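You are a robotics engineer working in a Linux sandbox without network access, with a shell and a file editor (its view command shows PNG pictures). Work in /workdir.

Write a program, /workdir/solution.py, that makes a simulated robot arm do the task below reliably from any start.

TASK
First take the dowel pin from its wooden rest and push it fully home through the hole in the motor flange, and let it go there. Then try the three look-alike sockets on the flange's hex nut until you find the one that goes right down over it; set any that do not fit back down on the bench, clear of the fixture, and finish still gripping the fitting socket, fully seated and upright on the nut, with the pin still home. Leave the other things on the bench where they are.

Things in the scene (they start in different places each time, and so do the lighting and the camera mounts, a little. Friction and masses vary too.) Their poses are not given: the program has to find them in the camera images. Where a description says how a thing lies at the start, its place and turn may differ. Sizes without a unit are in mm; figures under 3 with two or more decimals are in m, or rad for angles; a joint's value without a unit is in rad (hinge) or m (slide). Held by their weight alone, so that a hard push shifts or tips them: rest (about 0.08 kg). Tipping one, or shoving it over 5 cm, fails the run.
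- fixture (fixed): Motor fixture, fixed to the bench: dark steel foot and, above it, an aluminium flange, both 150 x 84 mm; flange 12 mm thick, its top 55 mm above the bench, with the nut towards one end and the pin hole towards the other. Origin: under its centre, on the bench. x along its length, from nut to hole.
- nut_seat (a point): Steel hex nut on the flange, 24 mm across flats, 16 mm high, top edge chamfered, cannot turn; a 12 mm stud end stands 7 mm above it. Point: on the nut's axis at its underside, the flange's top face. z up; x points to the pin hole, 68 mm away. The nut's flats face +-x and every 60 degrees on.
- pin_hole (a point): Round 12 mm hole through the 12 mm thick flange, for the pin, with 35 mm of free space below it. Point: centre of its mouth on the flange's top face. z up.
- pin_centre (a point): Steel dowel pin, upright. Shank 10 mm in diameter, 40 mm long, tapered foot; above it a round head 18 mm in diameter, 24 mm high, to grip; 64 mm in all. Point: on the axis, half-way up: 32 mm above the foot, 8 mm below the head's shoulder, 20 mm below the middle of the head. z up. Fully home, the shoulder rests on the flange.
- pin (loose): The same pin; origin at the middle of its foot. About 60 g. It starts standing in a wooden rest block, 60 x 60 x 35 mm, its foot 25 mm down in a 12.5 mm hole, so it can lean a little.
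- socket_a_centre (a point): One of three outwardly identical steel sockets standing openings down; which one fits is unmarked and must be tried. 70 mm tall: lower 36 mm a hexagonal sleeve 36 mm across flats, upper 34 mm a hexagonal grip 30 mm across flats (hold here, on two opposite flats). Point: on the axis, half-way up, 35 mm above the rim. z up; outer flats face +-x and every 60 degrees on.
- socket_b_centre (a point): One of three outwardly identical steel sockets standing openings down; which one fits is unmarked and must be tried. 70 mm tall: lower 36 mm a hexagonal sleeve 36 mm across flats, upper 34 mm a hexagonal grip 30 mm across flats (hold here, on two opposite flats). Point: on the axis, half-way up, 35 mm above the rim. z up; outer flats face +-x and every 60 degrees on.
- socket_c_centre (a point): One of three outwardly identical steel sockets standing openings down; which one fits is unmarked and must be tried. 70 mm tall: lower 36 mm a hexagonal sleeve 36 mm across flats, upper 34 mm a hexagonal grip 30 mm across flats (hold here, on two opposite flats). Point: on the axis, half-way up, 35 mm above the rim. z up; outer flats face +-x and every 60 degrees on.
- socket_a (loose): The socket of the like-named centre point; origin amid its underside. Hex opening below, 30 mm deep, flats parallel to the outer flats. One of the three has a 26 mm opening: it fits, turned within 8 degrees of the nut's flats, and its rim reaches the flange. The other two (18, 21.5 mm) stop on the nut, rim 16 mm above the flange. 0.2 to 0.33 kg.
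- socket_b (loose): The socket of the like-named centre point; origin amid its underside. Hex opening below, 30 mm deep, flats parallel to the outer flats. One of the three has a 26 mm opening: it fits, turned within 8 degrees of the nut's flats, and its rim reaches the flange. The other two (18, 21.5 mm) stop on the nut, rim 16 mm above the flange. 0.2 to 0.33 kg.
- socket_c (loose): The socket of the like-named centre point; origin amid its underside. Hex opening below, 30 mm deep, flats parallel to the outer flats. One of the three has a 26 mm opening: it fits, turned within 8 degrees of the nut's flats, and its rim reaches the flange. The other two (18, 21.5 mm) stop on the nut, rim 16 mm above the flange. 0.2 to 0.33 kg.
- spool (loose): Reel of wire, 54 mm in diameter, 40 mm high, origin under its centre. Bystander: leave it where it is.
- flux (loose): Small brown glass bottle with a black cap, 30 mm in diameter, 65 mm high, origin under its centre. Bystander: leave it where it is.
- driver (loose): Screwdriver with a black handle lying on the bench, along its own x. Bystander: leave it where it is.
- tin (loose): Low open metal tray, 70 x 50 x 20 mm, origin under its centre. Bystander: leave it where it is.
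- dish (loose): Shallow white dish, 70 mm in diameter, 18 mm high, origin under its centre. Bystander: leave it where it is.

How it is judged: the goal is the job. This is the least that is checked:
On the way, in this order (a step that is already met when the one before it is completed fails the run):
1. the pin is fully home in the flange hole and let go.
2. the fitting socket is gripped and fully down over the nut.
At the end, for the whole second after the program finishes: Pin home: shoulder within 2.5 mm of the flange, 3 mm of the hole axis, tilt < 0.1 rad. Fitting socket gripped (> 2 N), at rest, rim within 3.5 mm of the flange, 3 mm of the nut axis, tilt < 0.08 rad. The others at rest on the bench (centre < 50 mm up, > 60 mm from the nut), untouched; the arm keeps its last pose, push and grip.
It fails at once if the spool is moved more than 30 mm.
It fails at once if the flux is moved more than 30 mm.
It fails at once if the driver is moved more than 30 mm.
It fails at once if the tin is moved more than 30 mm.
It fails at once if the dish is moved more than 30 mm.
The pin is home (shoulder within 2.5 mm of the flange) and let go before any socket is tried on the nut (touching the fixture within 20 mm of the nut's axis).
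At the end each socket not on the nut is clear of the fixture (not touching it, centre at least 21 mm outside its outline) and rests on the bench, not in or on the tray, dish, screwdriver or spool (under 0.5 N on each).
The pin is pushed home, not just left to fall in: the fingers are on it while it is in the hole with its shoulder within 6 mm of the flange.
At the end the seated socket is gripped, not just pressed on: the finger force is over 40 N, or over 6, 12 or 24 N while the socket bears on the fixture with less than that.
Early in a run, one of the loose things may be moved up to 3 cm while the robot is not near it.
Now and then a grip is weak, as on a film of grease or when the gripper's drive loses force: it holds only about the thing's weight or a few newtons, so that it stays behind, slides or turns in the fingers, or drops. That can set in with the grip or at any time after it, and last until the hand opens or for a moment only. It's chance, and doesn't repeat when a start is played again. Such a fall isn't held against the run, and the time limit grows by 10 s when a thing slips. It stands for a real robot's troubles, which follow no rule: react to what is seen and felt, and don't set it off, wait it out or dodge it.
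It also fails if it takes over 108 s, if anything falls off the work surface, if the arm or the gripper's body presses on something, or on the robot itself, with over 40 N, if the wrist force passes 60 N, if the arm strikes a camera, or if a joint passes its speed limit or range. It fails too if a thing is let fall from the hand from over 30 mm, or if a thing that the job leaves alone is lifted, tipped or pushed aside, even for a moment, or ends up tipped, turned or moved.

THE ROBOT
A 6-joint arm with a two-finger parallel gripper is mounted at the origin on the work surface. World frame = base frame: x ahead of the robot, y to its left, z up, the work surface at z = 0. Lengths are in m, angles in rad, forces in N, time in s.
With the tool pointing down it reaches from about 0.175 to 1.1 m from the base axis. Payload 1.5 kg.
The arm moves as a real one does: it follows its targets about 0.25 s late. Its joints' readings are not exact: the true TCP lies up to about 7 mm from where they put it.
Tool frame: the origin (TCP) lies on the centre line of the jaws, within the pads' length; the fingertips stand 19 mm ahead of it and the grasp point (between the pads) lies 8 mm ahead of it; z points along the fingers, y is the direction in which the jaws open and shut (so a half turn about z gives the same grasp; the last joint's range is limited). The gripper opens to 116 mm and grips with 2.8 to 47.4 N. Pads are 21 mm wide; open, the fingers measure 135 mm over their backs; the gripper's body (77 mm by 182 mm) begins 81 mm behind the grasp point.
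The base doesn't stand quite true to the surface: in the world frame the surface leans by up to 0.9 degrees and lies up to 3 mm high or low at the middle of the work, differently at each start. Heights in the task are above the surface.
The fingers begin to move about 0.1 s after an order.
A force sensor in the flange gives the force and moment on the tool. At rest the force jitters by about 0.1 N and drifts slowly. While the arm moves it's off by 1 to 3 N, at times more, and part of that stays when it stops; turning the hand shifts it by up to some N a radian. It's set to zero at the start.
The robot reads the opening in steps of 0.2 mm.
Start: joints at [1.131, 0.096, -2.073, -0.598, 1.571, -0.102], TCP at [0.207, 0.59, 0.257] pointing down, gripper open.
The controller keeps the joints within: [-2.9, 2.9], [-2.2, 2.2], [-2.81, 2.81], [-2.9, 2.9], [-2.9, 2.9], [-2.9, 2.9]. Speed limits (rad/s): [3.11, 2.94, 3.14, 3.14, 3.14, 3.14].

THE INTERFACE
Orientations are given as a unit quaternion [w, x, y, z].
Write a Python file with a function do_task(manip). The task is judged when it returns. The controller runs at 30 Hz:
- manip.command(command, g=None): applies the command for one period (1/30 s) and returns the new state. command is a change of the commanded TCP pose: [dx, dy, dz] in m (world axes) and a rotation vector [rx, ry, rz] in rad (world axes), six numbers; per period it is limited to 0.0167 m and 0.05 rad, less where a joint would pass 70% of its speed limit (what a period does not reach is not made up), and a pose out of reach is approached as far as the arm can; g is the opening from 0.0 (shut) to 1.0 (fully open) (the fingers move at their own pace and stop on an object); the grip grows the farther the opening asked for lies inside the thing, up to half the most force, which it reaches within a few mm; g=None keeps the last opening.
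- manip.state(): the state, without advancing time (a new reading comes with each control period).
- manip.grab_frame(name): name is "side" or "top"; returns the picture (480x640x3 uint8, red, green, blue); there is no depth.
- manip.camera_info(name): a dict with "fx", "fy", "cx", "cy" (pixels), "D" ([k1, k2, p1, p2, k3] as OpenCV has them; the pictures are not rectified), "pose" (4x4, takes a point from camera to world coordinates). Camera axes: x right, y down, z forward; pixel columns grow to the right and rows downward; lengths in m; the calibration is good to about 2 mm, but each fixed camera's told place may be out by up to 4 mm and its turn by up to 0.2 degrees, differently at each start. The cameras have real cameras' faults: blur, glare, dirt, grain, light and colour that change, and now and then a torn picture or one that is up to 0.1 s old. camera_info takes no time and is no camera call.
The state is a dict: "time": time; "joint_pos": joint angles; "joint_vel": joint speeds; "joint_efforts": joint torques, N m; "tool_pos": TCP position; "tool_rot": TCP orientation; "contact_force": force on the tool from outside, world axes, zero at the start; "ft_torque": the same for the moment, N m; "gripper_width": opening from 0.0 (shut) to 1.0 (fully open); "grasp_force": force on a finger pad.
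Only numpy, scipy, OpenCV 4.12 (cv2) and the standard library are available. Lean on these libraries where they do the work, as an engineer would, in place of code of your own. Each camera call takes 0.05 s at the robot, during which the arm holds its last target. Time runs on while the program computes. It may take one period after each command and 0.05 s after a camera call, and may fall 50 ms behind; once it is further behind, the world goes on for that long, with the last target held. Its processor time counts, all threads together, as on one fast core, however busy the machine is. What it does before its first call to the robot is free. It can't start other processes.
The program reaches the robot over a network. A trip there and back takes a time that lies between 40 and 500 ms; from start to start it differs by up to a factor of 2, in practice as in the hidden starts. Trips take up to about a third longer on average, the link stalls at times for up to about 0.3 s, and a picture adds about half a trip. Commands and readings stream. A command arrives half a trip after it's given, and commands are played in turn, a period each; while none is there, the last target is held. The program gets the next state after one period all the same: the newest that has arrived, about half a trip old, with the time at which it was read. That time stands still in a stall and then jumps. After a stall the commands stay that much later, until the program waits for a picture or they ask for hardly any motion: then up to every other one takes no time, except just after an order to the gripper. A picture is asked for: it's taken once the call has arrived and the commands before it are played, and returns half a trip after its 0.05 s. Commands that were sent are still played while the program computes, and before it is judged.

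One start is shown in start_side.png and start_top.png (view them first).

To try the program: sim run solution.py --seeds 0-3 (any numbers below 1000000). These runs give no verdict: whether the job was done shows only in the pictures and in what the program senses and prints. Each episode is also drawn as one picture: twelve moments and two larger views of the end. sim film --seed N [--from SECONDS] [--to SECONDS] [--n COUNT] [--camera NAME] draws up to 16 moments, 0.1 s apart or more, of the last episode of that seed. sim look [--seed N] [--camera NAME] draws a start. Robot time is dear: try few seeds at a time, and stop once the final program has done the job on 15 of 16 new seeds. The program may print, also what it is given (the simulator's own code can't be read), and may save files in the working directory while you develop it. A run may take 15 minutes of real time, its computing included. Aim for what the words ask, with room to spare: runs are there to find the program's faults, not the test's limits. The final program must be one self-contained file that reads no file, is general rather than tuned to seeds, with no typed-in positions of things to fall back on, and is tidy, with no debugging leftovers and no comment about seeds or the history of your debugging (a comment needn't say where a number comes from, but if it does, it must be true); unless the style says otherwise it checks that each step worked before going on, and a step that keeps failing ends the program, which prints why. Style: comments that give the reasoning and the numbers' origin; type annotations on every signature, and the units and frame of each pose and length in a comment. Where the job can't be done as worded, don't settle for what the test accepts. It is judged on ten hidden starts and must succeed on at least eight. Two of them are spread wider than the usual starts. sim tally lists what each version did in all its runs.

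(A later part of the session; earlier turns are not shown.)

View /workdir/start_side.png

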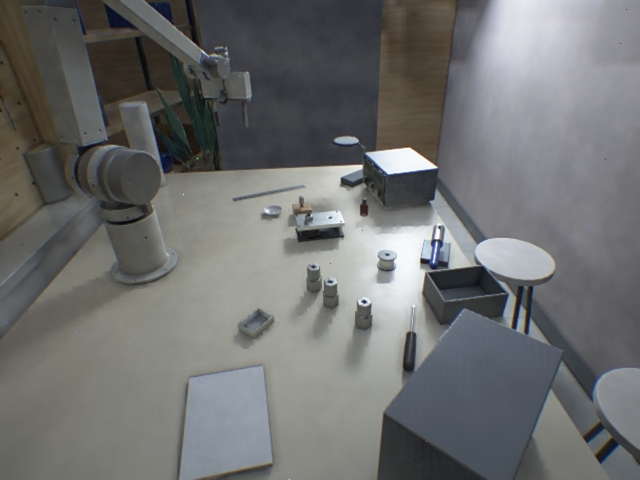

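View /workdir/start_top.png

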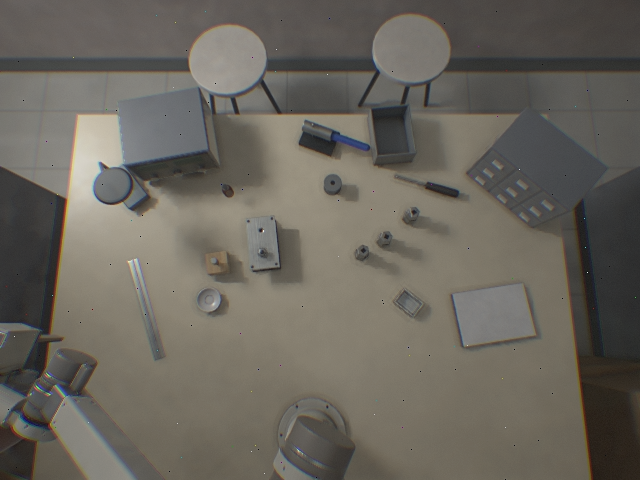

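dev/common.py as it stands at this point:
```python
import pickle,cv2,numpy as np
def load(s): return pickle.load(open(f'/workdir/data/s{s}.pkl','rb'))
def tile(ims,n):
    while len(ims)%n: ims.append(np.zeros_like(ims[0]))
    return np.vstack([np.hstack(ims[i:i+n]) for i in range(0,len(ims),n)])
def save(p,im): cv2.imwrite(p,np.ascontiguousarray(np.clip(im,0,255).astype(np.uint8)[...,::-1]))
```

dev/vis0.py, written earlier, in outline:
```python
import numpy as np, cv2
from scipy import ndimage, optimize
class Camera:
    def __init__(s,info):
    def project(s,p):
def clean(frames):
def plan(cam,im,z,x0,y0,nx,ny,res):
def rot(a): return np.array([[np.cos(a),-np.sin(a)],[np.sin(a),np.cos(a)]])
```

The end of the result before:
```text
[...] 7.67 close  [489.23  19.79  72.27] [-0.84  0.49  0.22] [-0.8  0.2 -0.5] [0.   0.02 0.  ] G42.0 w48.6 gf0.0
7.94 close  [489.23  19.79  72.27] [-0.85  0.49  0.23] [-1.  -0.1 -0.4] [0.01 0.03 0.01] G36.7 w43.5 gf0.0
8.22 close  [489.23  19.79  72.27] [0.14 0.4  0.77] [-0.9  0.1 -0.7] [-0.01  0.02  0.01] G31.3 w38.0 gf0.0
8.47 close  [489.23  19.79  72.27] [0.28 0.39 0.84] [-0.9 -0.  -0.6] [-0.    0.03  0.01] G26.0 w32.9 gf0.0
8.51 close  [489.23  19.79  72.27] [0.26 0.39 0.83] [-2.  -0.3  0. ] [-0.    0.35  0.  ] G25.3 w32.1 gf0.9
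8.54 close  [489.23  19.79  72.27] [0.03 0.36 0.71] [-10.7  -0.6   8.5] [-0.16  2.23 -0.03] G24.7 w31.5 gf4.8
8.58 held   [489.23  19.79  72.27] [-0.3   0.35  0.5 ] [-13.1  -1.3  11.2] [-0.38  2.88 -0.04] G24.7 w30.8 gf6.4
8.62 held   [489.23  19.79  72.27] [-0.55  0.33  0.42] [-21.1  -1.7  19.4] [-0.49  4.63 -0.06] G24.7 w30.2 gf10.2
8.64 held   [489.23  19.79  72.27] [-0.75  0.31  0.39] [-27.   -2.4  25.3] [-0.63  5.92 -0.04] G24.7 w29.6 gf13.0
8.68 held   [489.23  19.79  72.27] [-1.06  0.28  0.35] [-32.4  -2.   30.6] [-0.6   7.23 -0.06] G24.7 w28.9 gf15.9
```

```bash
cd /workdir/dev; python3 - <<'E'
from common import *; from vis0 import *
ims=[]
for s in (0,2,9,11,14,20):
    d=load(s); cam=Camera(d['info']['top']); im=clean(d['top'][:2])
    p=plan(cam,im,.07,.2,-.55,325,550,.002).transpose(1,0,2)[::-1,::-1]
    l=np.log(p.clip(1)+4); l=cv2.GaussianBlur(l,(0,0),1)
    b=l[...,2]-.5*(l[...,0]+l[...,1]); r=l[...,0]-l[...,1]
    b-=np.median(b); r-=np.median(r)
    ims+=[p*150/np.median(p),np.dstack([128+b*500]*3),np.dstack([128+r*500]*3)]
save('/tmp/a.png',tile(ims,3))
E
```

View /tmp/a.png

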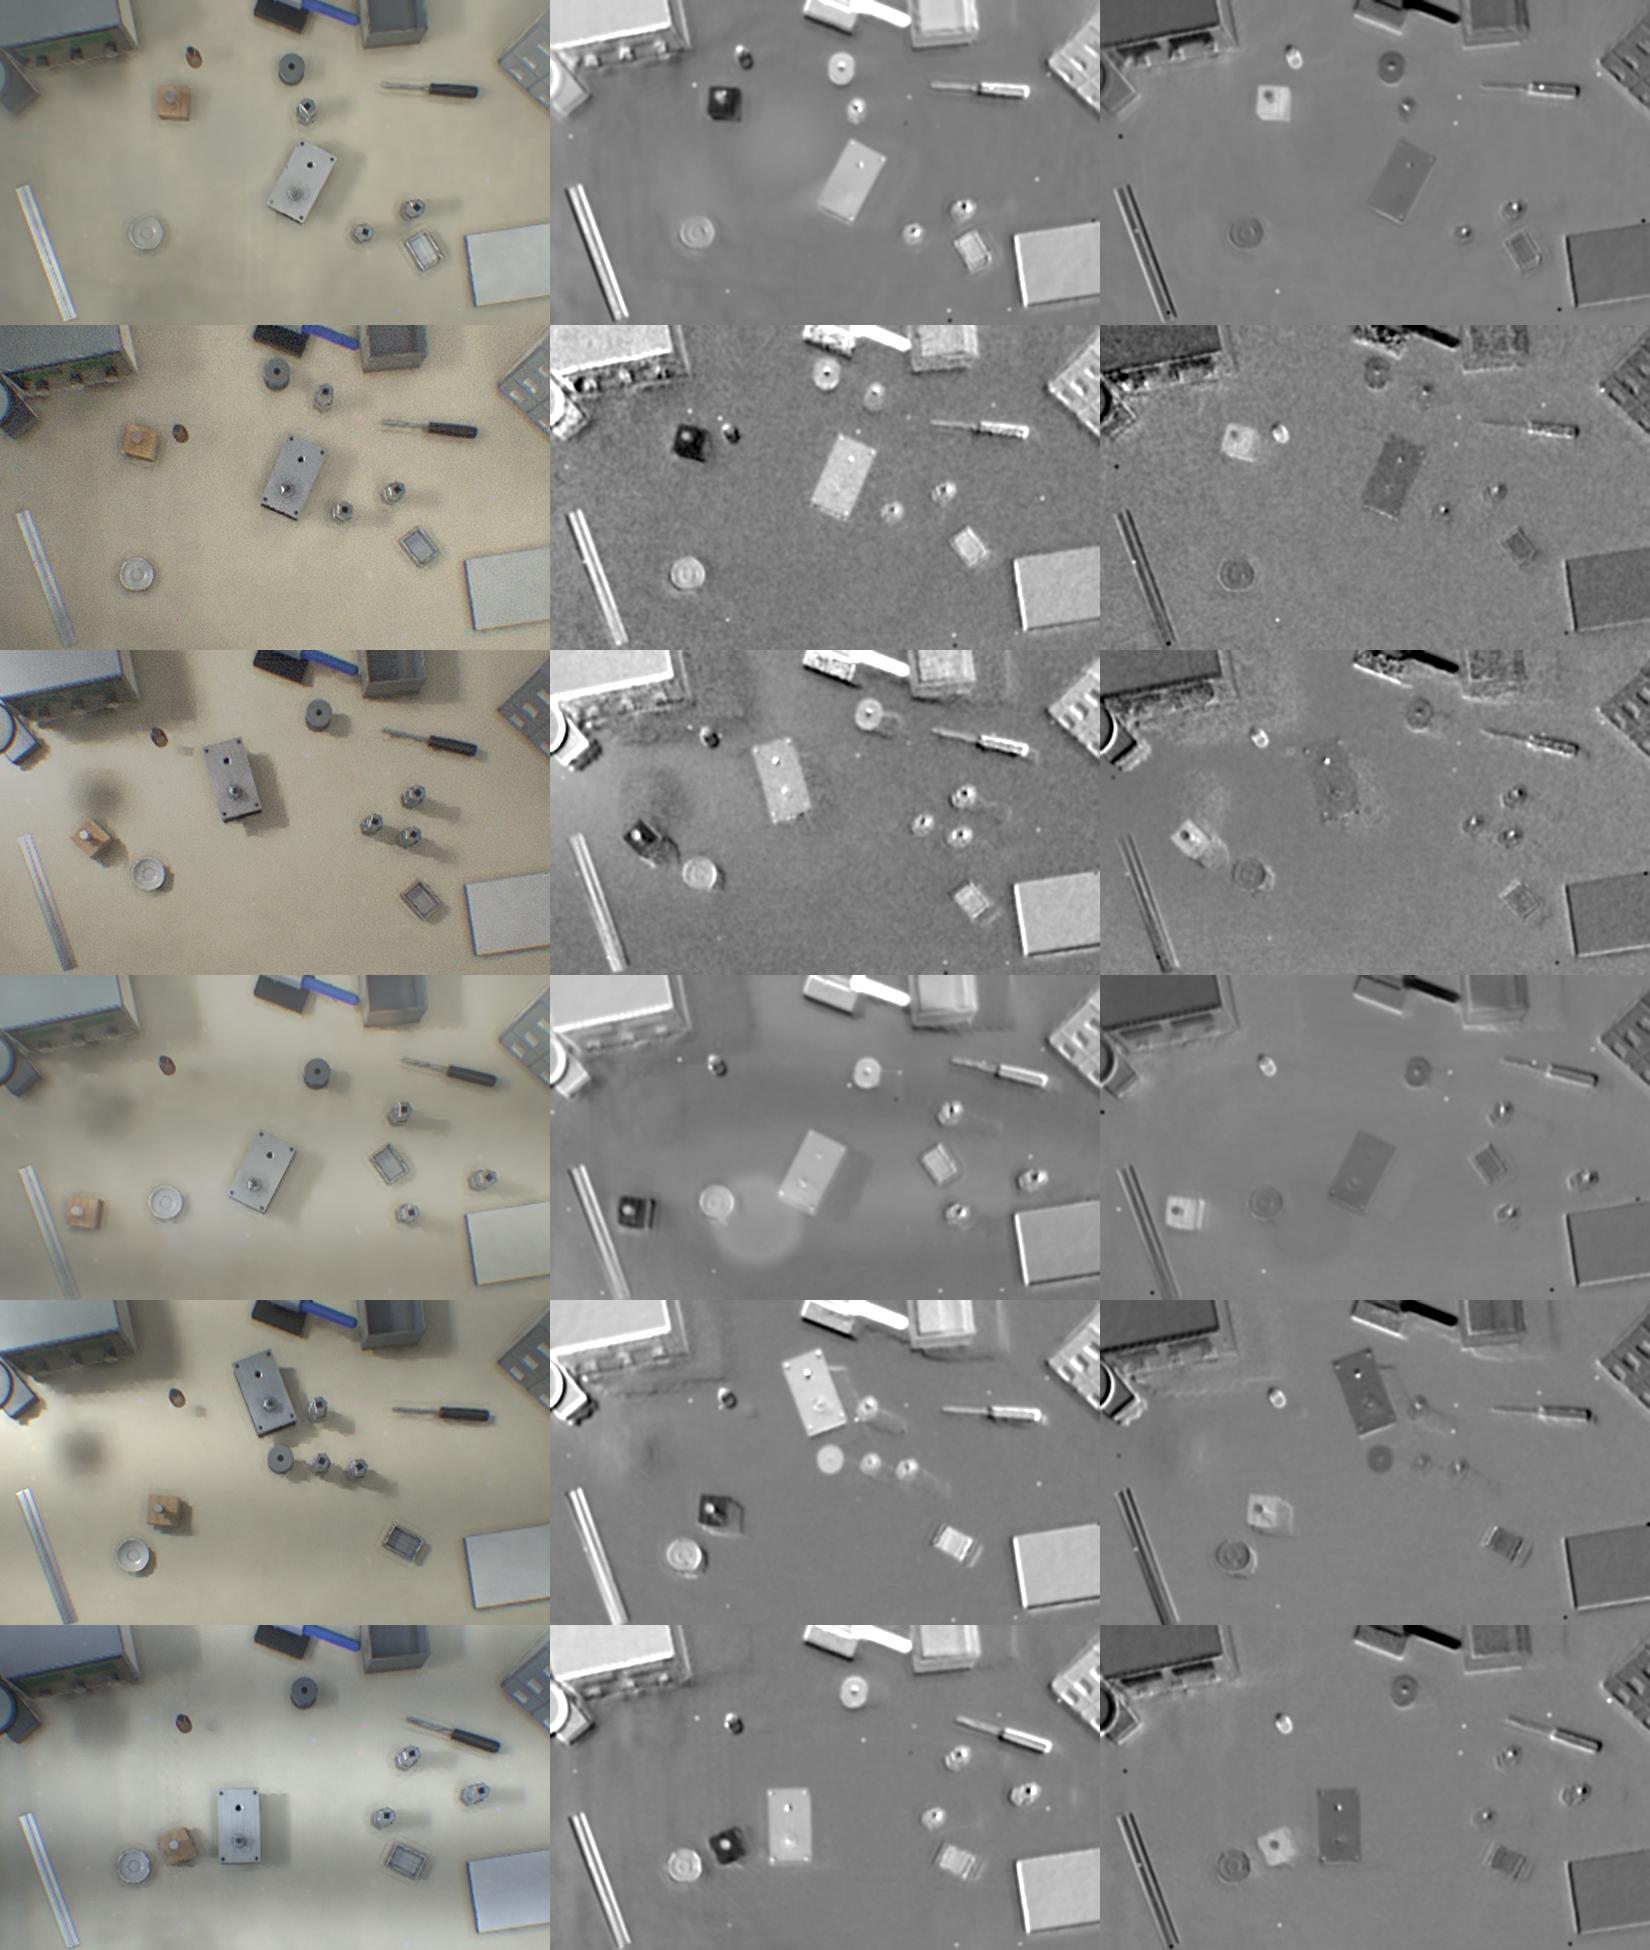

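```bash
cd /workdir/dev; cat > vis1.py <<'E'
from vis0 import *
def unit(a): return np.stack([np.cos(a),np.sin(a)],-1)
def samp(img,uv):
    sh=uv.shape[:-1]; m=uv.reshape(-1,uv.shape[-2],2).astype(np.float32)
    r=cv2.remap(img,m,None,cv2.INTER_LINEAR,borderMode=cv2.BORDER_REPLICATE); return r.reshape(sh+img.shape[2:])
def at(xy,z): return np.concatenate([xy,np.broadcast_to(np.asarray(z,float)[...,None],xy.shape[:-1]+(1,))],-1)
def socket_edges(eye,yaw):
    """segments (n,2,3) visible from eye (rel. to socket)"""
    segs=[]; n=unit(yaw+np.arange(6)*np.pi/3); c=unit(yaw+(np.arange(7)-.5)*np.pi/3)/np.cos(np.pi/6)
    for a,z0,z1 in((.015,.036,.070),(.018,0,.036)):
        front=n@eye[:2]>a
        for i in range(6):
            p,q=a*c[i],a*c[i+1]
            segs.append([[*p,z1],[*q,z1],[1,0,0]])
            segs.append([[*p,z0],[*q,z0],[front[i],0,0]])
            segs.append([[*p,z0],[*p,z1],[front[i]|front[i-1],0,0]])
    s=unit(yaw+(np.arange(5)-.5)*np.pi/2)*.0065*2**.5
    for i in range(4): segs.append([[*s[i],.07],[*s[i+1],.07],[1,0,0]])
    segs=np.array(segs,float); t=np.linspace(.15,.85,5)[:,None]
    pts=segs[:,None,0]*(1-t)+segs[:,None,1]*t
    vis=np.repeat(segs[:,2,:1],5,1)>0
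    for h in(.045,.057,.07):
        k=((h-pts[...,2])/(eye[2]-pts[...,2])); q=pts[...,:2]+(eye[:2]-pts[...,:2])*k[...,None]
        vis&=~((k>0)&((q@n.T).max(-1)<.0145))
    return pts,vis
def edge_scores(cam,im,xy,span,stepp):
    c0=cam.project(at(xy,.035)); o=np.rint(c0).astype(int)-24; U=3
    g=np.log(cv2.getRectSubPix(im,(49,49),(float(o[0]+24),float(o[1]+24))).clip(0)+8)
    g=g@np.array([.25,.5,.25],np.float32)
    g=cv2.resize(g,None,fx=U,fy=U,interpolation=cv2.INTER_CUBIC)
    G=np.dstack(np.gradient(g)[::-1])*U
    r=np.arange(-span,span+1e-6,stepp); sh=np.stack(np.meshgrid(r,r),-1).reshape(-1,2)
    yaws=np.radians(np.arange(0,180,3.)); out=[]
    for y in yaws:
        pts,vis=socket_edges(cam.c-[*xy,0],y); k=vis.sum(1)>1; pts,vis=pts[k],vis[k]
        uv=cam.project(pts+[*xy,0]); d=uv[:,-1]-uv[:,0]; nrm=d[:,::-1]*[1,-1]; L=np.linalg.norm(d,axis=1); nrm/=L[:,None]
        q=((uv[None]+sh[:,None,None]-o)+.5)*U-.5
        v=samp(G,q.reshape(len(sh),-1,2)).reshape(len(sh),-1,5,2)
        e=np.abs(((v*nrm[:,None]).sum(-1)*vis).sum(-1))/vis.sum(1); w=L*vis.sum(1)
        out.append((np.sqrt(e+.01)*w).sum(1)/w.sum())
    return yaws,sh,np.array(out)
def sockets(cam,im):
    res=.0015; o=np.array([.2,-.55]); nx,ny=440,733
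    l=np.log(plan(cam,im,.07,*o,nx,ny,res).clip(0)+5); g=l.mean(2)
    blue=cv2.GaussianBlur(l[...,2]-.5*(l[...,0]+l[...,1]),(0,0),1.2)
    dog=cv2.GaussianBlur(g,(0,0),5)-cv2.GaussianBlur(g,(0,0),2.2)
    pk=np.argwhere((dog==cv2.dilate(dog,np.ones((9,9))))&(dog>.04))[:,::-1].astype(float)
    xy=pk*res+o; ring=unit(np.arange(24)*np.pi/12)
    lean=(cam.c[:2]-xy)*.07/cam.c[2]/res
    R=lambda img,c,r: samp(img,c[:,None]+ring*r/res)
    dark=np.percentile(R(g,pk,.011),25,axis=1)-R(g,pk,.002).mean(1)
    along=(lean@ring.T).clip(0)
    outq=lambda r: pk[:,None]+ring*((r/res+along)[...,None])
    inner=np.percentile(np.hstack([R(blue,pk,.011),R(blue,pk+lean/2,.013)]),40,axis=1)
    outer=np.percentile(samp(blue,outq(.0235)),70,axis=1)
    bench=np.median(blue)
    sc=np.sqrt(dark.clip(0,.5))*(inner-np.maximum(outer,bench-.03)).clip(0,.15)
    i=np.argsort(-sc)[:6]; res_=[]
    for p in pk[i].astype(int):
        w=dog[p[1]-4:p[1]+5,p[0]-4:p[0]+5]; w=(w-.6*w.max()).clip(0)
        res_.append((np.array(ndimage.center_of_mass(w))[::-1]+p-4)*res+o if w.size else p*res+o)
    return np.array(res_),sc[i],dark[i],(inner-outer)[i]
E
python3 - <<'E'
from common import *; from vis1 import *
import time
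np.set_printoptions(precision=2,suppress=True,linewidth=200)
T=[];D=[]
for s in range(28):
    d=load(s); cam=Camera(d['info']['top']); im=clean(d['top'][:2]);cs=Camera(d['info']['side']); ims=clean(d['side'][:1]); t=time.time()
    xy,sc,dk,bl=sockets(cam,im); t1=time.time(); o=[]
    for p in xy[:3]:
        y,sh,a=edge_scores(cam,im,p,.6,.3); y,sh2,b=edge_scores(cs,ims,p,3,.5)
        ia=np.unravel_index(a.argmax(),a.shape); ib=np.unravel_index(b.argmax(),b.shape); ic=(a.max(1)+b.max(1)).argmax()
        dd=(ia[0]*3-ib[0]*3+30)%60-30; D.append(dd); o.append(f"{ia[0]*3:3} {ib[0]*3:3} {ic*3:3} ({dd:3})")
        for C,I,S,ii in((cam,im,sh,a[ic].argmax()),(cs,ims,sh2,b[ic].argmax())):
            c=np.rint(C.project(at(p,.035))).astype(int)-18; cr=I[c[1]:c[1]+37,c[0]:c[0]+37]; cr=cv2.resize(cr*140/cr.mean(),None,fx=4,fy=4,interpolation=cv2.INTER_CUBIC)
            pts,vis=socket_edges(C.c-[*p,0],y[ic]); uv=(C.project(pts[vis]+[*p,0])+S[ii]-c+.5)*4-.5
            for u in np.rint(uv).astype(int): cr[u[1].clip(0,147),u[0].clip(0,147)]=(255,0,0)
            T.append(cr)
    print(s,sc*10,dk[:4],bl[:4],o,round(t1-t,2),round(time.time()-t1,2))
print(np.median(np.abs(D)),np.mean(np.abs(D)>9))
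save('/tmp/a.png',tile(T,12))
E
```

View /tmp/a.png

```text
0 [0.99 0.82 0.72 0.54 0.5  0.49] [0.87 1.04 0.96 0.13] [0.14 0.12 0.1  0.23] [' 36 102  39 ( -6)', ' 72   3  72 (  9)', '138  60 138 ( 18)'] 0.04 0.33
1 [0.74 0.74 0.53 0.39 0.29 0.27] [0.75 0.86 0.12 0.65] [0.1  0.1  0.16 0.06] [' 93  93  93 (  0)', ' 63   0  60 (  3)', ' 27 156  33 ( -9)'] 0.03 0.33
2 [0.74 0.67 0.61 0.56 0.48 0.43] [0.25 1.09 0.95 0.93] [0.17 0.09 0.09 0.08] [' 57 153  93 ( 24)', ' 84 177  84 ( 27)', ' 78  78  78 (  0)'] 0.03 0.33
3 [0.92 0.76 0.71 0.67 0.59 0.43] [0.38 1.05 0.94 1.07] [0.31 0.11 0.1  0.1 ] [' 27  33  27 ( -6)', '168 174 171 ( -6)', '132  84 135 (-12)'] 0.03 0.33
4 [0.87 0.86 0.77 0.73 0.58 0.57] [1.01 0.92 0.26 0.98] [0.12 0.12 0.31 0.1 ] [' 48  48  48 (  0)', ' 30  27  27 (  3)', ' 27 129  24 ( 18)'] 0.03 0.33
5 [0.78 0.7  0.68 0.58 0.26 0.2 ] [0.64 0.78 0.35 0.85] [0.11 0.1  0.11 0.08] [' 57  66  57 ( -9)', ' 90 171  93 (-21)', '  3  96  96 ( 27)'] 0.03 0.33
6 [0.9  0.85 0.81 0.81 0.76 0.72] [0.36 0.95 1.2  1.  ] [0.23 0.12 0.11 0.11] [' 15  42 162 (-27)', ' 33  39  33 ( -6)', ' 57  63  57 ( -6)'] 0.03 0.33
7 [0.94 0.62 0.61 0.58 0.57 0.55] [0.44 0.17 0.84 0.15] [0.14 0.21 0.09 0.19] [' 66 150 153 (-24)', '165  72 165 (-27)', ' 21  81  21 (  0)'] 0.03 0.33
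8 [0.94 0.91 0.77 0.73 0.47 0.41] [0.39 1.1  0.97 1.02] [0.17 0.13 0.11 0.1 ] [' 96 144 147 ( 12)', ' 57  96  57 ( 21)', ' 87  84  87 (  3)'] 0.03 0.33
9 [0.81 0.76 0.75 0.71 0.48 0.47] [0.9  0.26 0.8  0.82] [0.11 0.22 0.11 0.1 ] ['162 159 159 (  3)', ' 54  42  54 ( 12)', ' 39  42  39 ( -3)'] 0.03 0.33
10 [1.   0.98 0.93 0.88 0.67 0.61] [0.86 0.95 0.39 0.35] [0.14 0.14 0.18 0.15] [' 60   3  63 ( -3)', '108 108 108 (  0)', ' 27 153  90 ( -6)'] 0.03 0.33
11 [0.77 0.75 0.67 0.43 0.42 0.42] [0.26 0.26 0.62 0.5 ] [0.26 0.15 0.09 0.06] [' 27  99  99 (-12)', ' 54 102 102 ( 12)', '  0 168   0 ( 12)'] 0.03 0.32
12 [0.8  0.74 0.66 0.54 0.53 0.29] [0.29 0.24 0.91 0.99] [0.18 0.29 0.09 0.08] ['174  39 159 ( 15)', ' 84  39  93 (-15)', ' 57  57  57 (  0)'] 0.03 0.33
13 [0.7  0.54 0.53 0.52 0.43 0.39] [0.22 0.82 0.76 0.12] [0.2  0.08 0.07 0.31] ['102 153  99 (  9)', ' 24  21  24 (  3)', '159 165 165 ( -6)'] 0.03 0.33
14 [0.92 0.87 0.86 0.82 0.81 0.5 ] [0.75 0.72 0.35 0.3 ] [0.13 0.12 0.15 0.3 ] [' 66 174  66 ( 12)', ' 18   9  12 (  9)', '  0  90  99 (-30)'] 0.04 0.34
15 [0.84 0.83 0.65 0.6  0.46 0.27] [0.31 0.95 1.   1.04] [0.35 0.12 0.09 0.08] [' 27  99  27 (-12)', '144  78 144 (  6)', '141 123 141 ( 18)'] 0.03 0.34
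16 [0.81 0.57 0.52 0.43 0.37 0.36] [0.3  0.29 0.67 0.78] [0.34 0.11 0.07 0.06] [' 30  42  33 (-12)', ' 51 111  51 (  0)', ' 36  36  36 (  0)'] 0.03 0.34
17 [1.01 0.95 0.71 0.69 0.68 0.57] [0.46 0.4  0.75 0.21] [0.16 0.21 0.1  0.25] [' 36 162 159 ( -6)', ' 27 162  27 (-15)', ' 39  27  36 ( 12)'] 0.03 0.33
18 [1.06 1.02 0.94 0.87 0.83 0.37] [0.85 0.77 0.39 0.34] [0.15 0.14 0.22 0.32] ['105 174 105 ( -9)', ' 99 102  99 ( -3)', ' 48 102  42 (  6)'] 0.03 0.33
19 [0.94 0.76 0.66 0.63 0.62 0.61] [0.39 0.26 0.76 0.17] [0.22 0.18 0.09 0.22] [' 27 165  27 (-18)', '171  96  36 ( 15)', '156  96 156 (  0)'] 0.03 0.33
20 [0.86 0.8  0.61 0.59 0.55 0.53] [1.01 0.92 1.04 0.16] [0.12 0.11 0.09 0.22] [' 90  72  90 ( 18)', ' 18  21  21 ( -3)', '102 102 102 (  0)'] 0.03 0.33
21 [0.84 0.72 0.71 0.7  0.64 0.59] [0.9  0.23 0.89 0.89] [0.12 0.19 0.1  0.1 ] ['138 168 138 (-30)', ' 24 150  24 ( -6)', '141 114 138 ( 27)'] 0.03 0.34
22 [0.97 0.91 0.87 0.77 0.72 0.67] [0.41 1.07 1.1  0.27] [0.34 0.13 0.12 0.31] [' 27  39  27 (-12)', ' 81  84  84 ( -3)', '  0 174   6 (  6)'] 0.03 0.34
23 [0.93 0.89 0.81 0.72 0.7  0.68] [0.38 0.79 0.88 0.23] [0.17 0.13 0.11 0.25] ['102 153  93 (  9)', ' 69   9  69 (  0)', '177 177 177 (  0)'] 0.03 0.33
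24 [0.99 0.86 0.69 0.65 0.63 0.55] [0.55 0.98 0.89 0.19] [0.14 0.12 0.1  0.17] ['156 102 162 ( -6)', '  6   6   6 (  0)', ' 78  99  78 (-21)'] 0.03 0.32
25 [0.88 0.72 0.66 0.66 0.43 0.37] [0.84 0.78 0.59 0.38] [0.13 0.1  0.09 0.11] [' 36 174  33 (-18)', ' 42  42  42 (  0)', ' 42  39  42 (  3)'] 0.03 0.33
26 [0.99 0.83 0.77 0.62 0.58 0.55] [0.44 0.88 0.89 0.82] [0.33 0.12 0.11 0.09] [' 84  36  84 (-12)', '156  42 156 ( -6)', ' 48  63  51 (-15)'] 0.03 0.33
27 [0.83 0.8  0.71 0.58 0.51 0.32] [1.05 1.01 1.07 0.15] [0.12 0.11 0.1  0.25] [' 57  60  60 ( -3)', ' 30  33  39 ( -3)', ' 18  15  15 (  3)'] 0.03 0.34
7.5 0.4166666666666667
```

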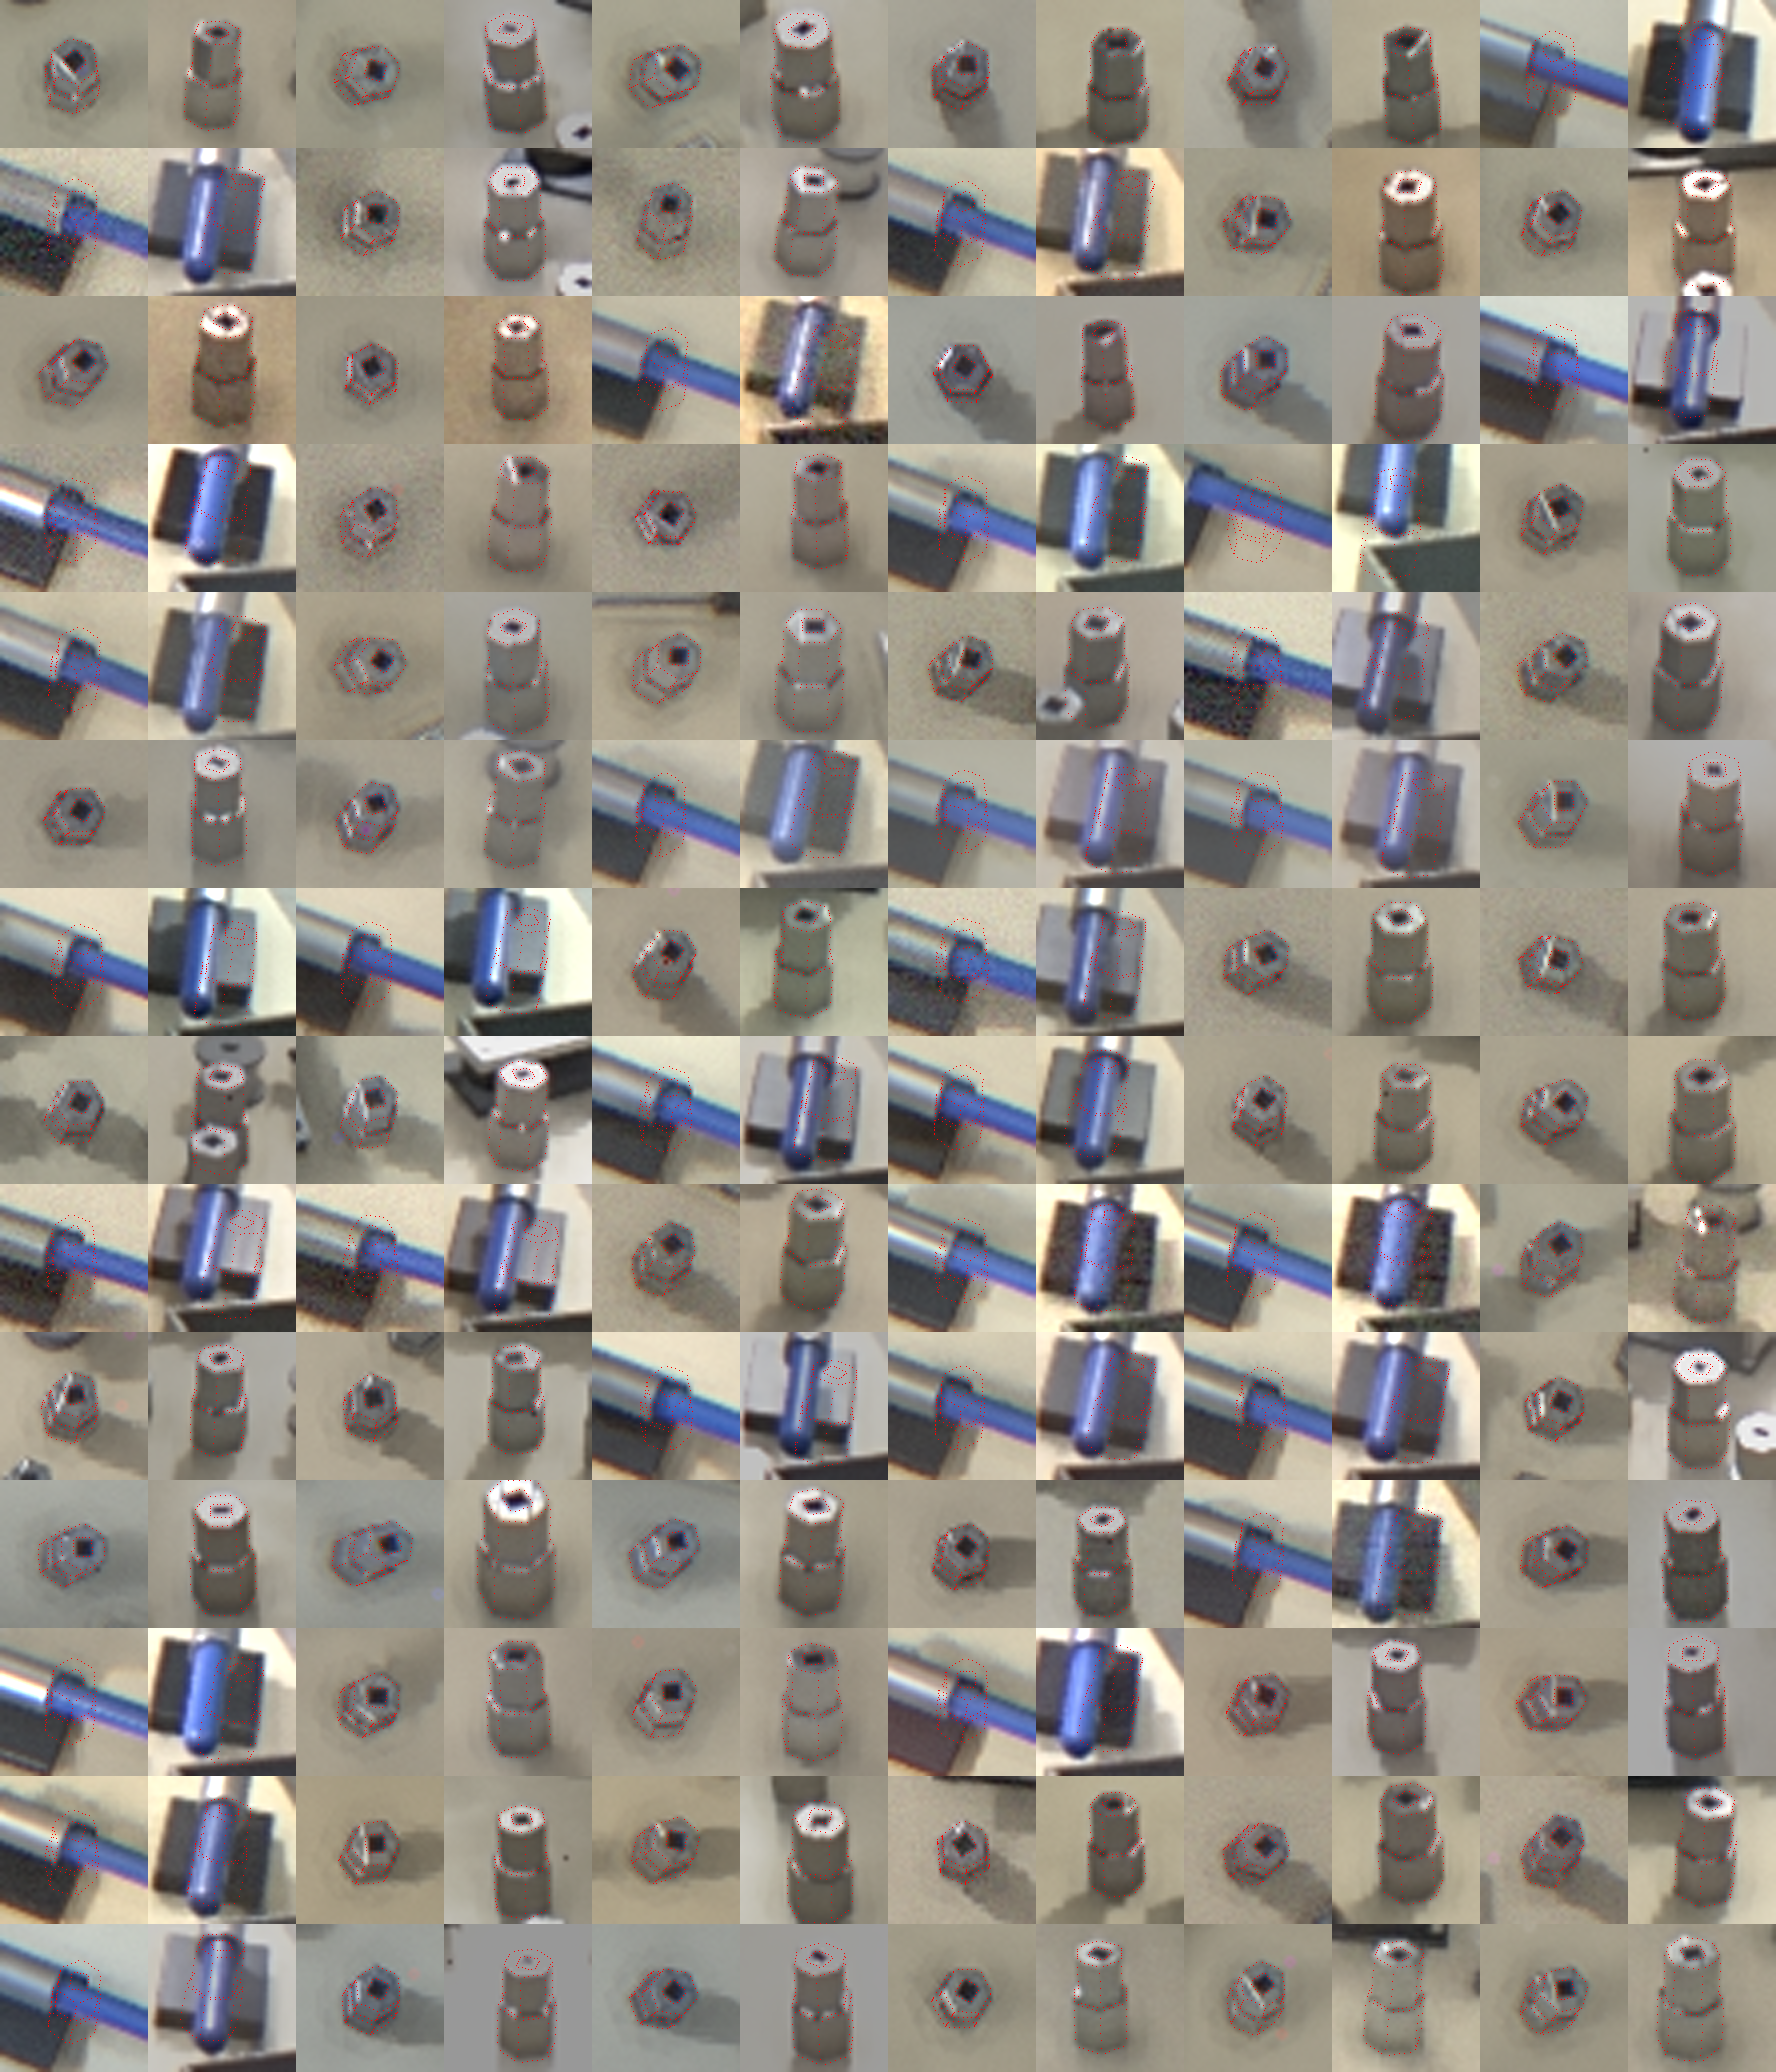

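```bash
cd /workdir/dev; cat > vis2.py <<'E'
from vis1 import *
def socket_faces(eye,yaw):
    n=unit(yaw+np.arange(6)*np.pi/3); c=unit(yaw+(np.arange(7)-.5)*np.pi/3)/np.cos(np.pi/6); F=[]
    for a,z0,z1 in((.018,0,.036),(.015,.036,.070)):
        for i in np.flatnonzero(n@eye[:2]>a):
            F.append(at(a*c[[i,i+1,i+1,i]],[z0,z0,z1,z1]))
        F.append(at(a*c[:6],z1))
    F.append(at(unit(yaw+(np.arange(4)-.5)*np.pi/2)*SQ*2**.5,.07))
    return F
SQ=.0063; SIG=.7
def fit_socket(cam,im,xy,H=12,coarse=10):
    U=6; N=2*H+1; o=np.rint(cam.project(at(xy,.04))).astype(int)-H
    g=im[o[1]:o[1]+N,o[0]:o[0]+N]@np.array([.25,.5,.25]); g=np.log(g/np.median(g)+.3).ravel()
    B=np.exp(-.5*((np.arange(N)[:,None]-np.arange(N))/SIG)**2); B/=B.sum(1,keepdims=True)
    v,u=np.mgrid[:N,:N]; cell=(np.arange(N*U)[:,None]//U*N+np.arange(N*U)//U).ravel()
    def render(p):
        F=socket_faces(cam.c-[p[0],p[1],0],p[2]); lab=np.zeros((N*U,N*U),np.uint8)
        uv=cam.project(np.vstack(F)+[p[0],p[1],0]); uv=np.rint(((uv-o+.5)*U-.5)*16).astype(np.int32); k=0
        for i,f in enumerate(F):
            cv2.fillConvexPoly(lab,uv[k:k+len(f)],i+1,cv2.LINE_8,4); k+=len(f)
        M=np.bincount(lab.ravel().astype(int)*N*N+cell,minlength=(len(F)+1)*N*N).reshape(-1,N,N)/U/U
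        return B@M@B.T
    M=render([*xy,0]); W=(cv2.GaussianBlur(1-M[0],(0,0),1.5)*4).clip(0,1).ravel()
    th=np.arctan2(v-H,u-H); bg=np.array([f(k*th) for k in(1,2) for f in(np.cos,np.sin)])
    def cost(p):
        M=render(p); A=np.vstack([M,M[0]*bg]).reshape(-1,N*N)*W; y=g*W
        w=np.ones_like(y)
        for _ in range(2):
            c=np.linalg.solve((A*w)@A.T+1e-2*np.eye(len(A)),(A*w)@y); r=y-c@A; w=1/np.sqrt(1+(r/.05)**2)
        return (np.sqrt(1+(r/.05)**2)-1).sum()/W.sum()
    ys=np.radians(np.arange(0,180,coarse)); cs=[cost([*xy,y]) for y in ys]
    best=None
    for k in np.argsort(cs)[:2]:
        S=np.array([.001,.001,.1]); p0=np.array([*xy,ys[k]])
        r=optimize.minimize(lambda q:cost(p0+q*S),np.zeros(3),method='Nelder-Mead',options=dict(initial_simplex=np.vstack([np.zeros(3),np.eye(3)*.7]),xatol=.1,fatol=1,maxfev=40))
        if best is None or r.fun<best[1]: best=(p0+r.x*S,r.fun)
    return best
E
sed -i 's/sc=np.sqrt(dark.clip(0,.5))\*(inner-np.maximum(outer,bench-.03)).clip(0,.15)/sc=dark.clip(0,.8)*(inner-np.maximum(outer,bench-.03)).clip(0,.1)*(inner-bench<.3)/' vis1.py
python3 - <<'E'
from common import *; from vis2 import *
import time
np.set_printoptions(precision=2,suppress=True,linewidth=200)
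D=[];E=[];S=[]
for s in range(28):
    d=load(s); cam=Camera(d['info']['top']); im=clean(d['top'][:2]);cs=Camera(d['info']['side']); ims=clean(d['side'][:2]); im2=clean(d['top'][2:]);t=time.time()
    xy,sc,dk,bl=sockets(cam,im); o=[]
    for p in xy[:3]:
        t1=time.time(); q,c=fit_socket(cam,im,p); dt=time.time()-t1; q2,c2=fit_socket(cam,im2,p)
        y,sh,a=edge_scores(cam,im,p,.6,.3); e=a.max(1).argmax()*3
        y,sh,b=edge_scores(cs,ims,p,3,.5); sd=b.max(1).argmax()*3
        Y=np.degrees(q[2]); w=lambda x:(x+30)%60-30
        D.append(w(Y-np.degrees(q2[2]))); E.append(w(Y-e)); S.append(w(Y-sd))
        o.append(f"{Y:4.0f} ({D[-1]:3.0f} {E[-1]:3.0f} {S[-1]:3.0f}) c{c:.2f} d{np.hypot(*(q[:2]-p))*1e3:.1f}")
    print(s,sc[:5]*10,o,round(dt,2))
for X in(D,E,S): print(np.median(np.abs(X)),np.mean(np.abs(X)>9))
E
```

```text
0 [0.8  0.8  0.8  0.13 0.11] [' 136 (  0  -2  16) c0.48 d0.6', '  73 ( -1   1  10) c0.44 d0.3', '  30 ( -1  -6  -9) c0.65 d0.3'] 0.03
1 [0.8  0.75 0.36 0.19 0.12] ['  65 ( -0   2   5) c0.55 d0.5', '  94 (  0   1   1) c0.59 d0.6', ' 166 ( -0  -8  -2) c0.48 d0.9'] 0.03
2 [0.75 0.69 0.63 0.09 0.09] ['  83 ( -0  -1  26) c0.70 d0.8', '  81 (  1   3   3) c0.38 d0.4', '  37 ( -5  -8  -2) c0.63 d0.9'] 0.03
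3 [0.8  0.8  0.76 0.1  0.09] [' 135 (  0   3  -9) c0.46 d0.8', '  -1 ( -1  11   5) c0.59 d0.8', '  12 ( -2  -6   3) c0.65 d0.8'] 0.03
4 [0.8  0.8  0.8  0.1  0.09] [' 157 ( -0   1  -2) c0.59 d0.8', '  46 (  0  -2  -2) c0.51 d0.7', '  32 (  1   2   5) c0.55 d0.3'] 0.02
5 [0.76 0.66 0.64 0.35 0.1 ] ['  88 ( -0  -2 -23) c0.55 d0.3', '   5 (  1  -1   2) c0.70 d0.5', '  57 ( -0  -0  -9) c0.75 d1.0'] 0.03
6 [0.8  0.8  0.8  0.18 0.16] [' 151 (  2   4   1) c0.56 d0.5', '  56 (  2  -1  -7) c0.80 d1.5', '  40 (  0   7   1) c0.57 d0.0'] 0.03
7 [0.69 0.62 0.61 0.16 0.15] ['  26 (  0   5   5) c0.62 d0.4', '  14 (  0  -1   5) c0.52 d0.3', '  74 (  1   5   5) c0.34 d0.3'] 0.03
8 [0.8  0.8  0.8  0.19 0.06] ['  59 ( -0  -4  -4) c0.44 d0.5', '  89 ( -1   2   2) c0.36 d1.0', '  61 (  2   4  25) c0.46 d0.7'] 0.03
9 [0.8  0.8  0.8  0.27 0.22] ['  36 (  0  -3  -6) c0.53 d0.6', ' 156 ( -0  -6  -3) c0.67 d0.6', ' 144 (  0  -3  -6) c0.70 d0.6'] 0.02
10 [0.8  0.8  0.76 0.14 0.1 ] [' 105 (  0  -3  -3) c0.63 d0.3', '  58 ( -3  -2  -5) c0.42 d0.4', '  82 ( -1  -5  -8) c0.35 d0.6'] 0.03
11 [0.59 0.38 0.31 0.26 0.07] ['   0 ( -0   0  12) c0.46 d0.3', ' 103 (  2   4   7) c0.28 d0.2', '  42 (  0   3  -3) c0.21 d0.6'] 0.03
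12 [0.75 0.61 0.59 0.12 0.07] ['  66 ( -1   9   9) c0.62 d0.5', ' 169 (  0  10   7) c0.81 d0.6', '  51 (  0  -0 -12) c0.58 d0.3'] 0.03
13 [0.61 0.57 0.37 0.12 0.07] ['  24 ( -1  -0   3) c0.59 d0.1', ' 164 (  0   5  -1) c0.67 d0.2', '  14 (  0  17  17) c0.72 d0.3'] 0.03
14 [0.75 0.73 0.72 0.29 0.12] ['  57 (  1  -9   3) c0.73 d0.2', ' 124 ( -0  -2  10) c0.65 d0.7', '  25 (  1   7  16) c0.79 d0.6'] 0.03
15 [0.8  0.73 0.67 0.31 0.08] [' 143 (  1  -1  -4) c0.60 d0.2', ' 143 (  0   2  20) c0.65 d0.4', ' 160 (  2   1   1) c0.71 d0.2'] 0.03
16 [0.49 0.47 0.35 0.13 0.09] ['  37 ( -1   1   1) c0.44 d0.2', ' 166 ( -0   1 -20) c0.85 d1.1', '   5 (  1   2   5) c0.64 d0.1'] 0.03
17 [0.75 0.72 0.47 0.17 0.16] ['  32 (  0  -7   2) c0.49 d0.3', '  79 ( -0  -2   4) c0.33 d0.3', ' 114 ( -0   3  -0) c0.46 d0.4'] 0.02
18 [0.8  0.8  0.77 0.2  0.16] ['  99 ( -0  -6 -15) c0.85 d1.0', '  28 (  0   1   7) c0.57 d0.3', '  98 (  0  -1  -4) c0.54 d0.9'] 0.03
19 [0.71 0.62 0.58 0.17 0.17] [' 158 (  2   2   2) c0.73 d0.6', '  67 (  2  -2  13) c0.39 d0.3', '  40 ( -0  -2   1) c0.61 d0.8'] 0.02
20 [0.8  0.8  0.7  0.13 0.12] ['  19 (  1   1  -2) c0.37 d0.3', '  87 ( -0  -3  15) c0.40 d0.2', '  97 ( -0  -5  -5) c0.55 d0.6'] 0.03
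21 [0.8  0.8  0.79 0.18 0.16] [' 140 (  2   2   5) c0.65 d0.2', ' 140 (  0  -1   8) c0.56 d0.4', ' 104 (  1   5  -1) c0.75 d0.4'] 0.03
22 [0.8  0.8  0.75 0.15 0.14] ['  89 ( -0   8   5) c0.55 d0.4', '   2 ( -0   2   8) c0.50 d0.7', ' 132 ( -1  -0   3) c0.63 d1.1'] 0.03
23 [0.8  0.79 0.79 0.16 0.13] ['   0 ( -0   3   3) c0.58 d0.4', '  72 (  1   3   3) c0.50 d0.5', ' 165 (  1   6  -6) c0.63 d0.6'] 0.03
24 [0.8  0.78 0.62 0.19 0.18] ['  10 (  1   4   7) c0.81 d0.3', '  77 (  1  -1 -16) c0.49 d0.3', ' 160 ( -0  -5  -8) c0.59 d0.3'] 0.03
25 [0.8  0.78 0.56 0.11 0.08] ['  35 (  1  -1 -19) c0.61 d0.9', '  42 ( -0   0   3) c0.45 d0.5', '  45 (  2   3   6) c0.41 d0.9'] 0.03
26 [0.8  0.8  0.7  0.2  0.07] [' 154 (  1  -2  -8) c0.59 d1.3', '  53 ( -0   5 -10) c0.41 d0.4', '  90 (  5   3  -9) c0.45 d0.1'] 0.03
27 [0.8  0.8  0.8  0.16 0.07] ['  10 ( -1  -8   7) c0.54 d0.5', '  58 (  2   1  -2) c0.51 d0.8', '  36 (  1   6   3) c0.56 d0.7'] 0.03
0.46657169960992917 0.0
2.5751901646135025 0.05952380952380952
5.216963013722861 0.23809523809523808
```

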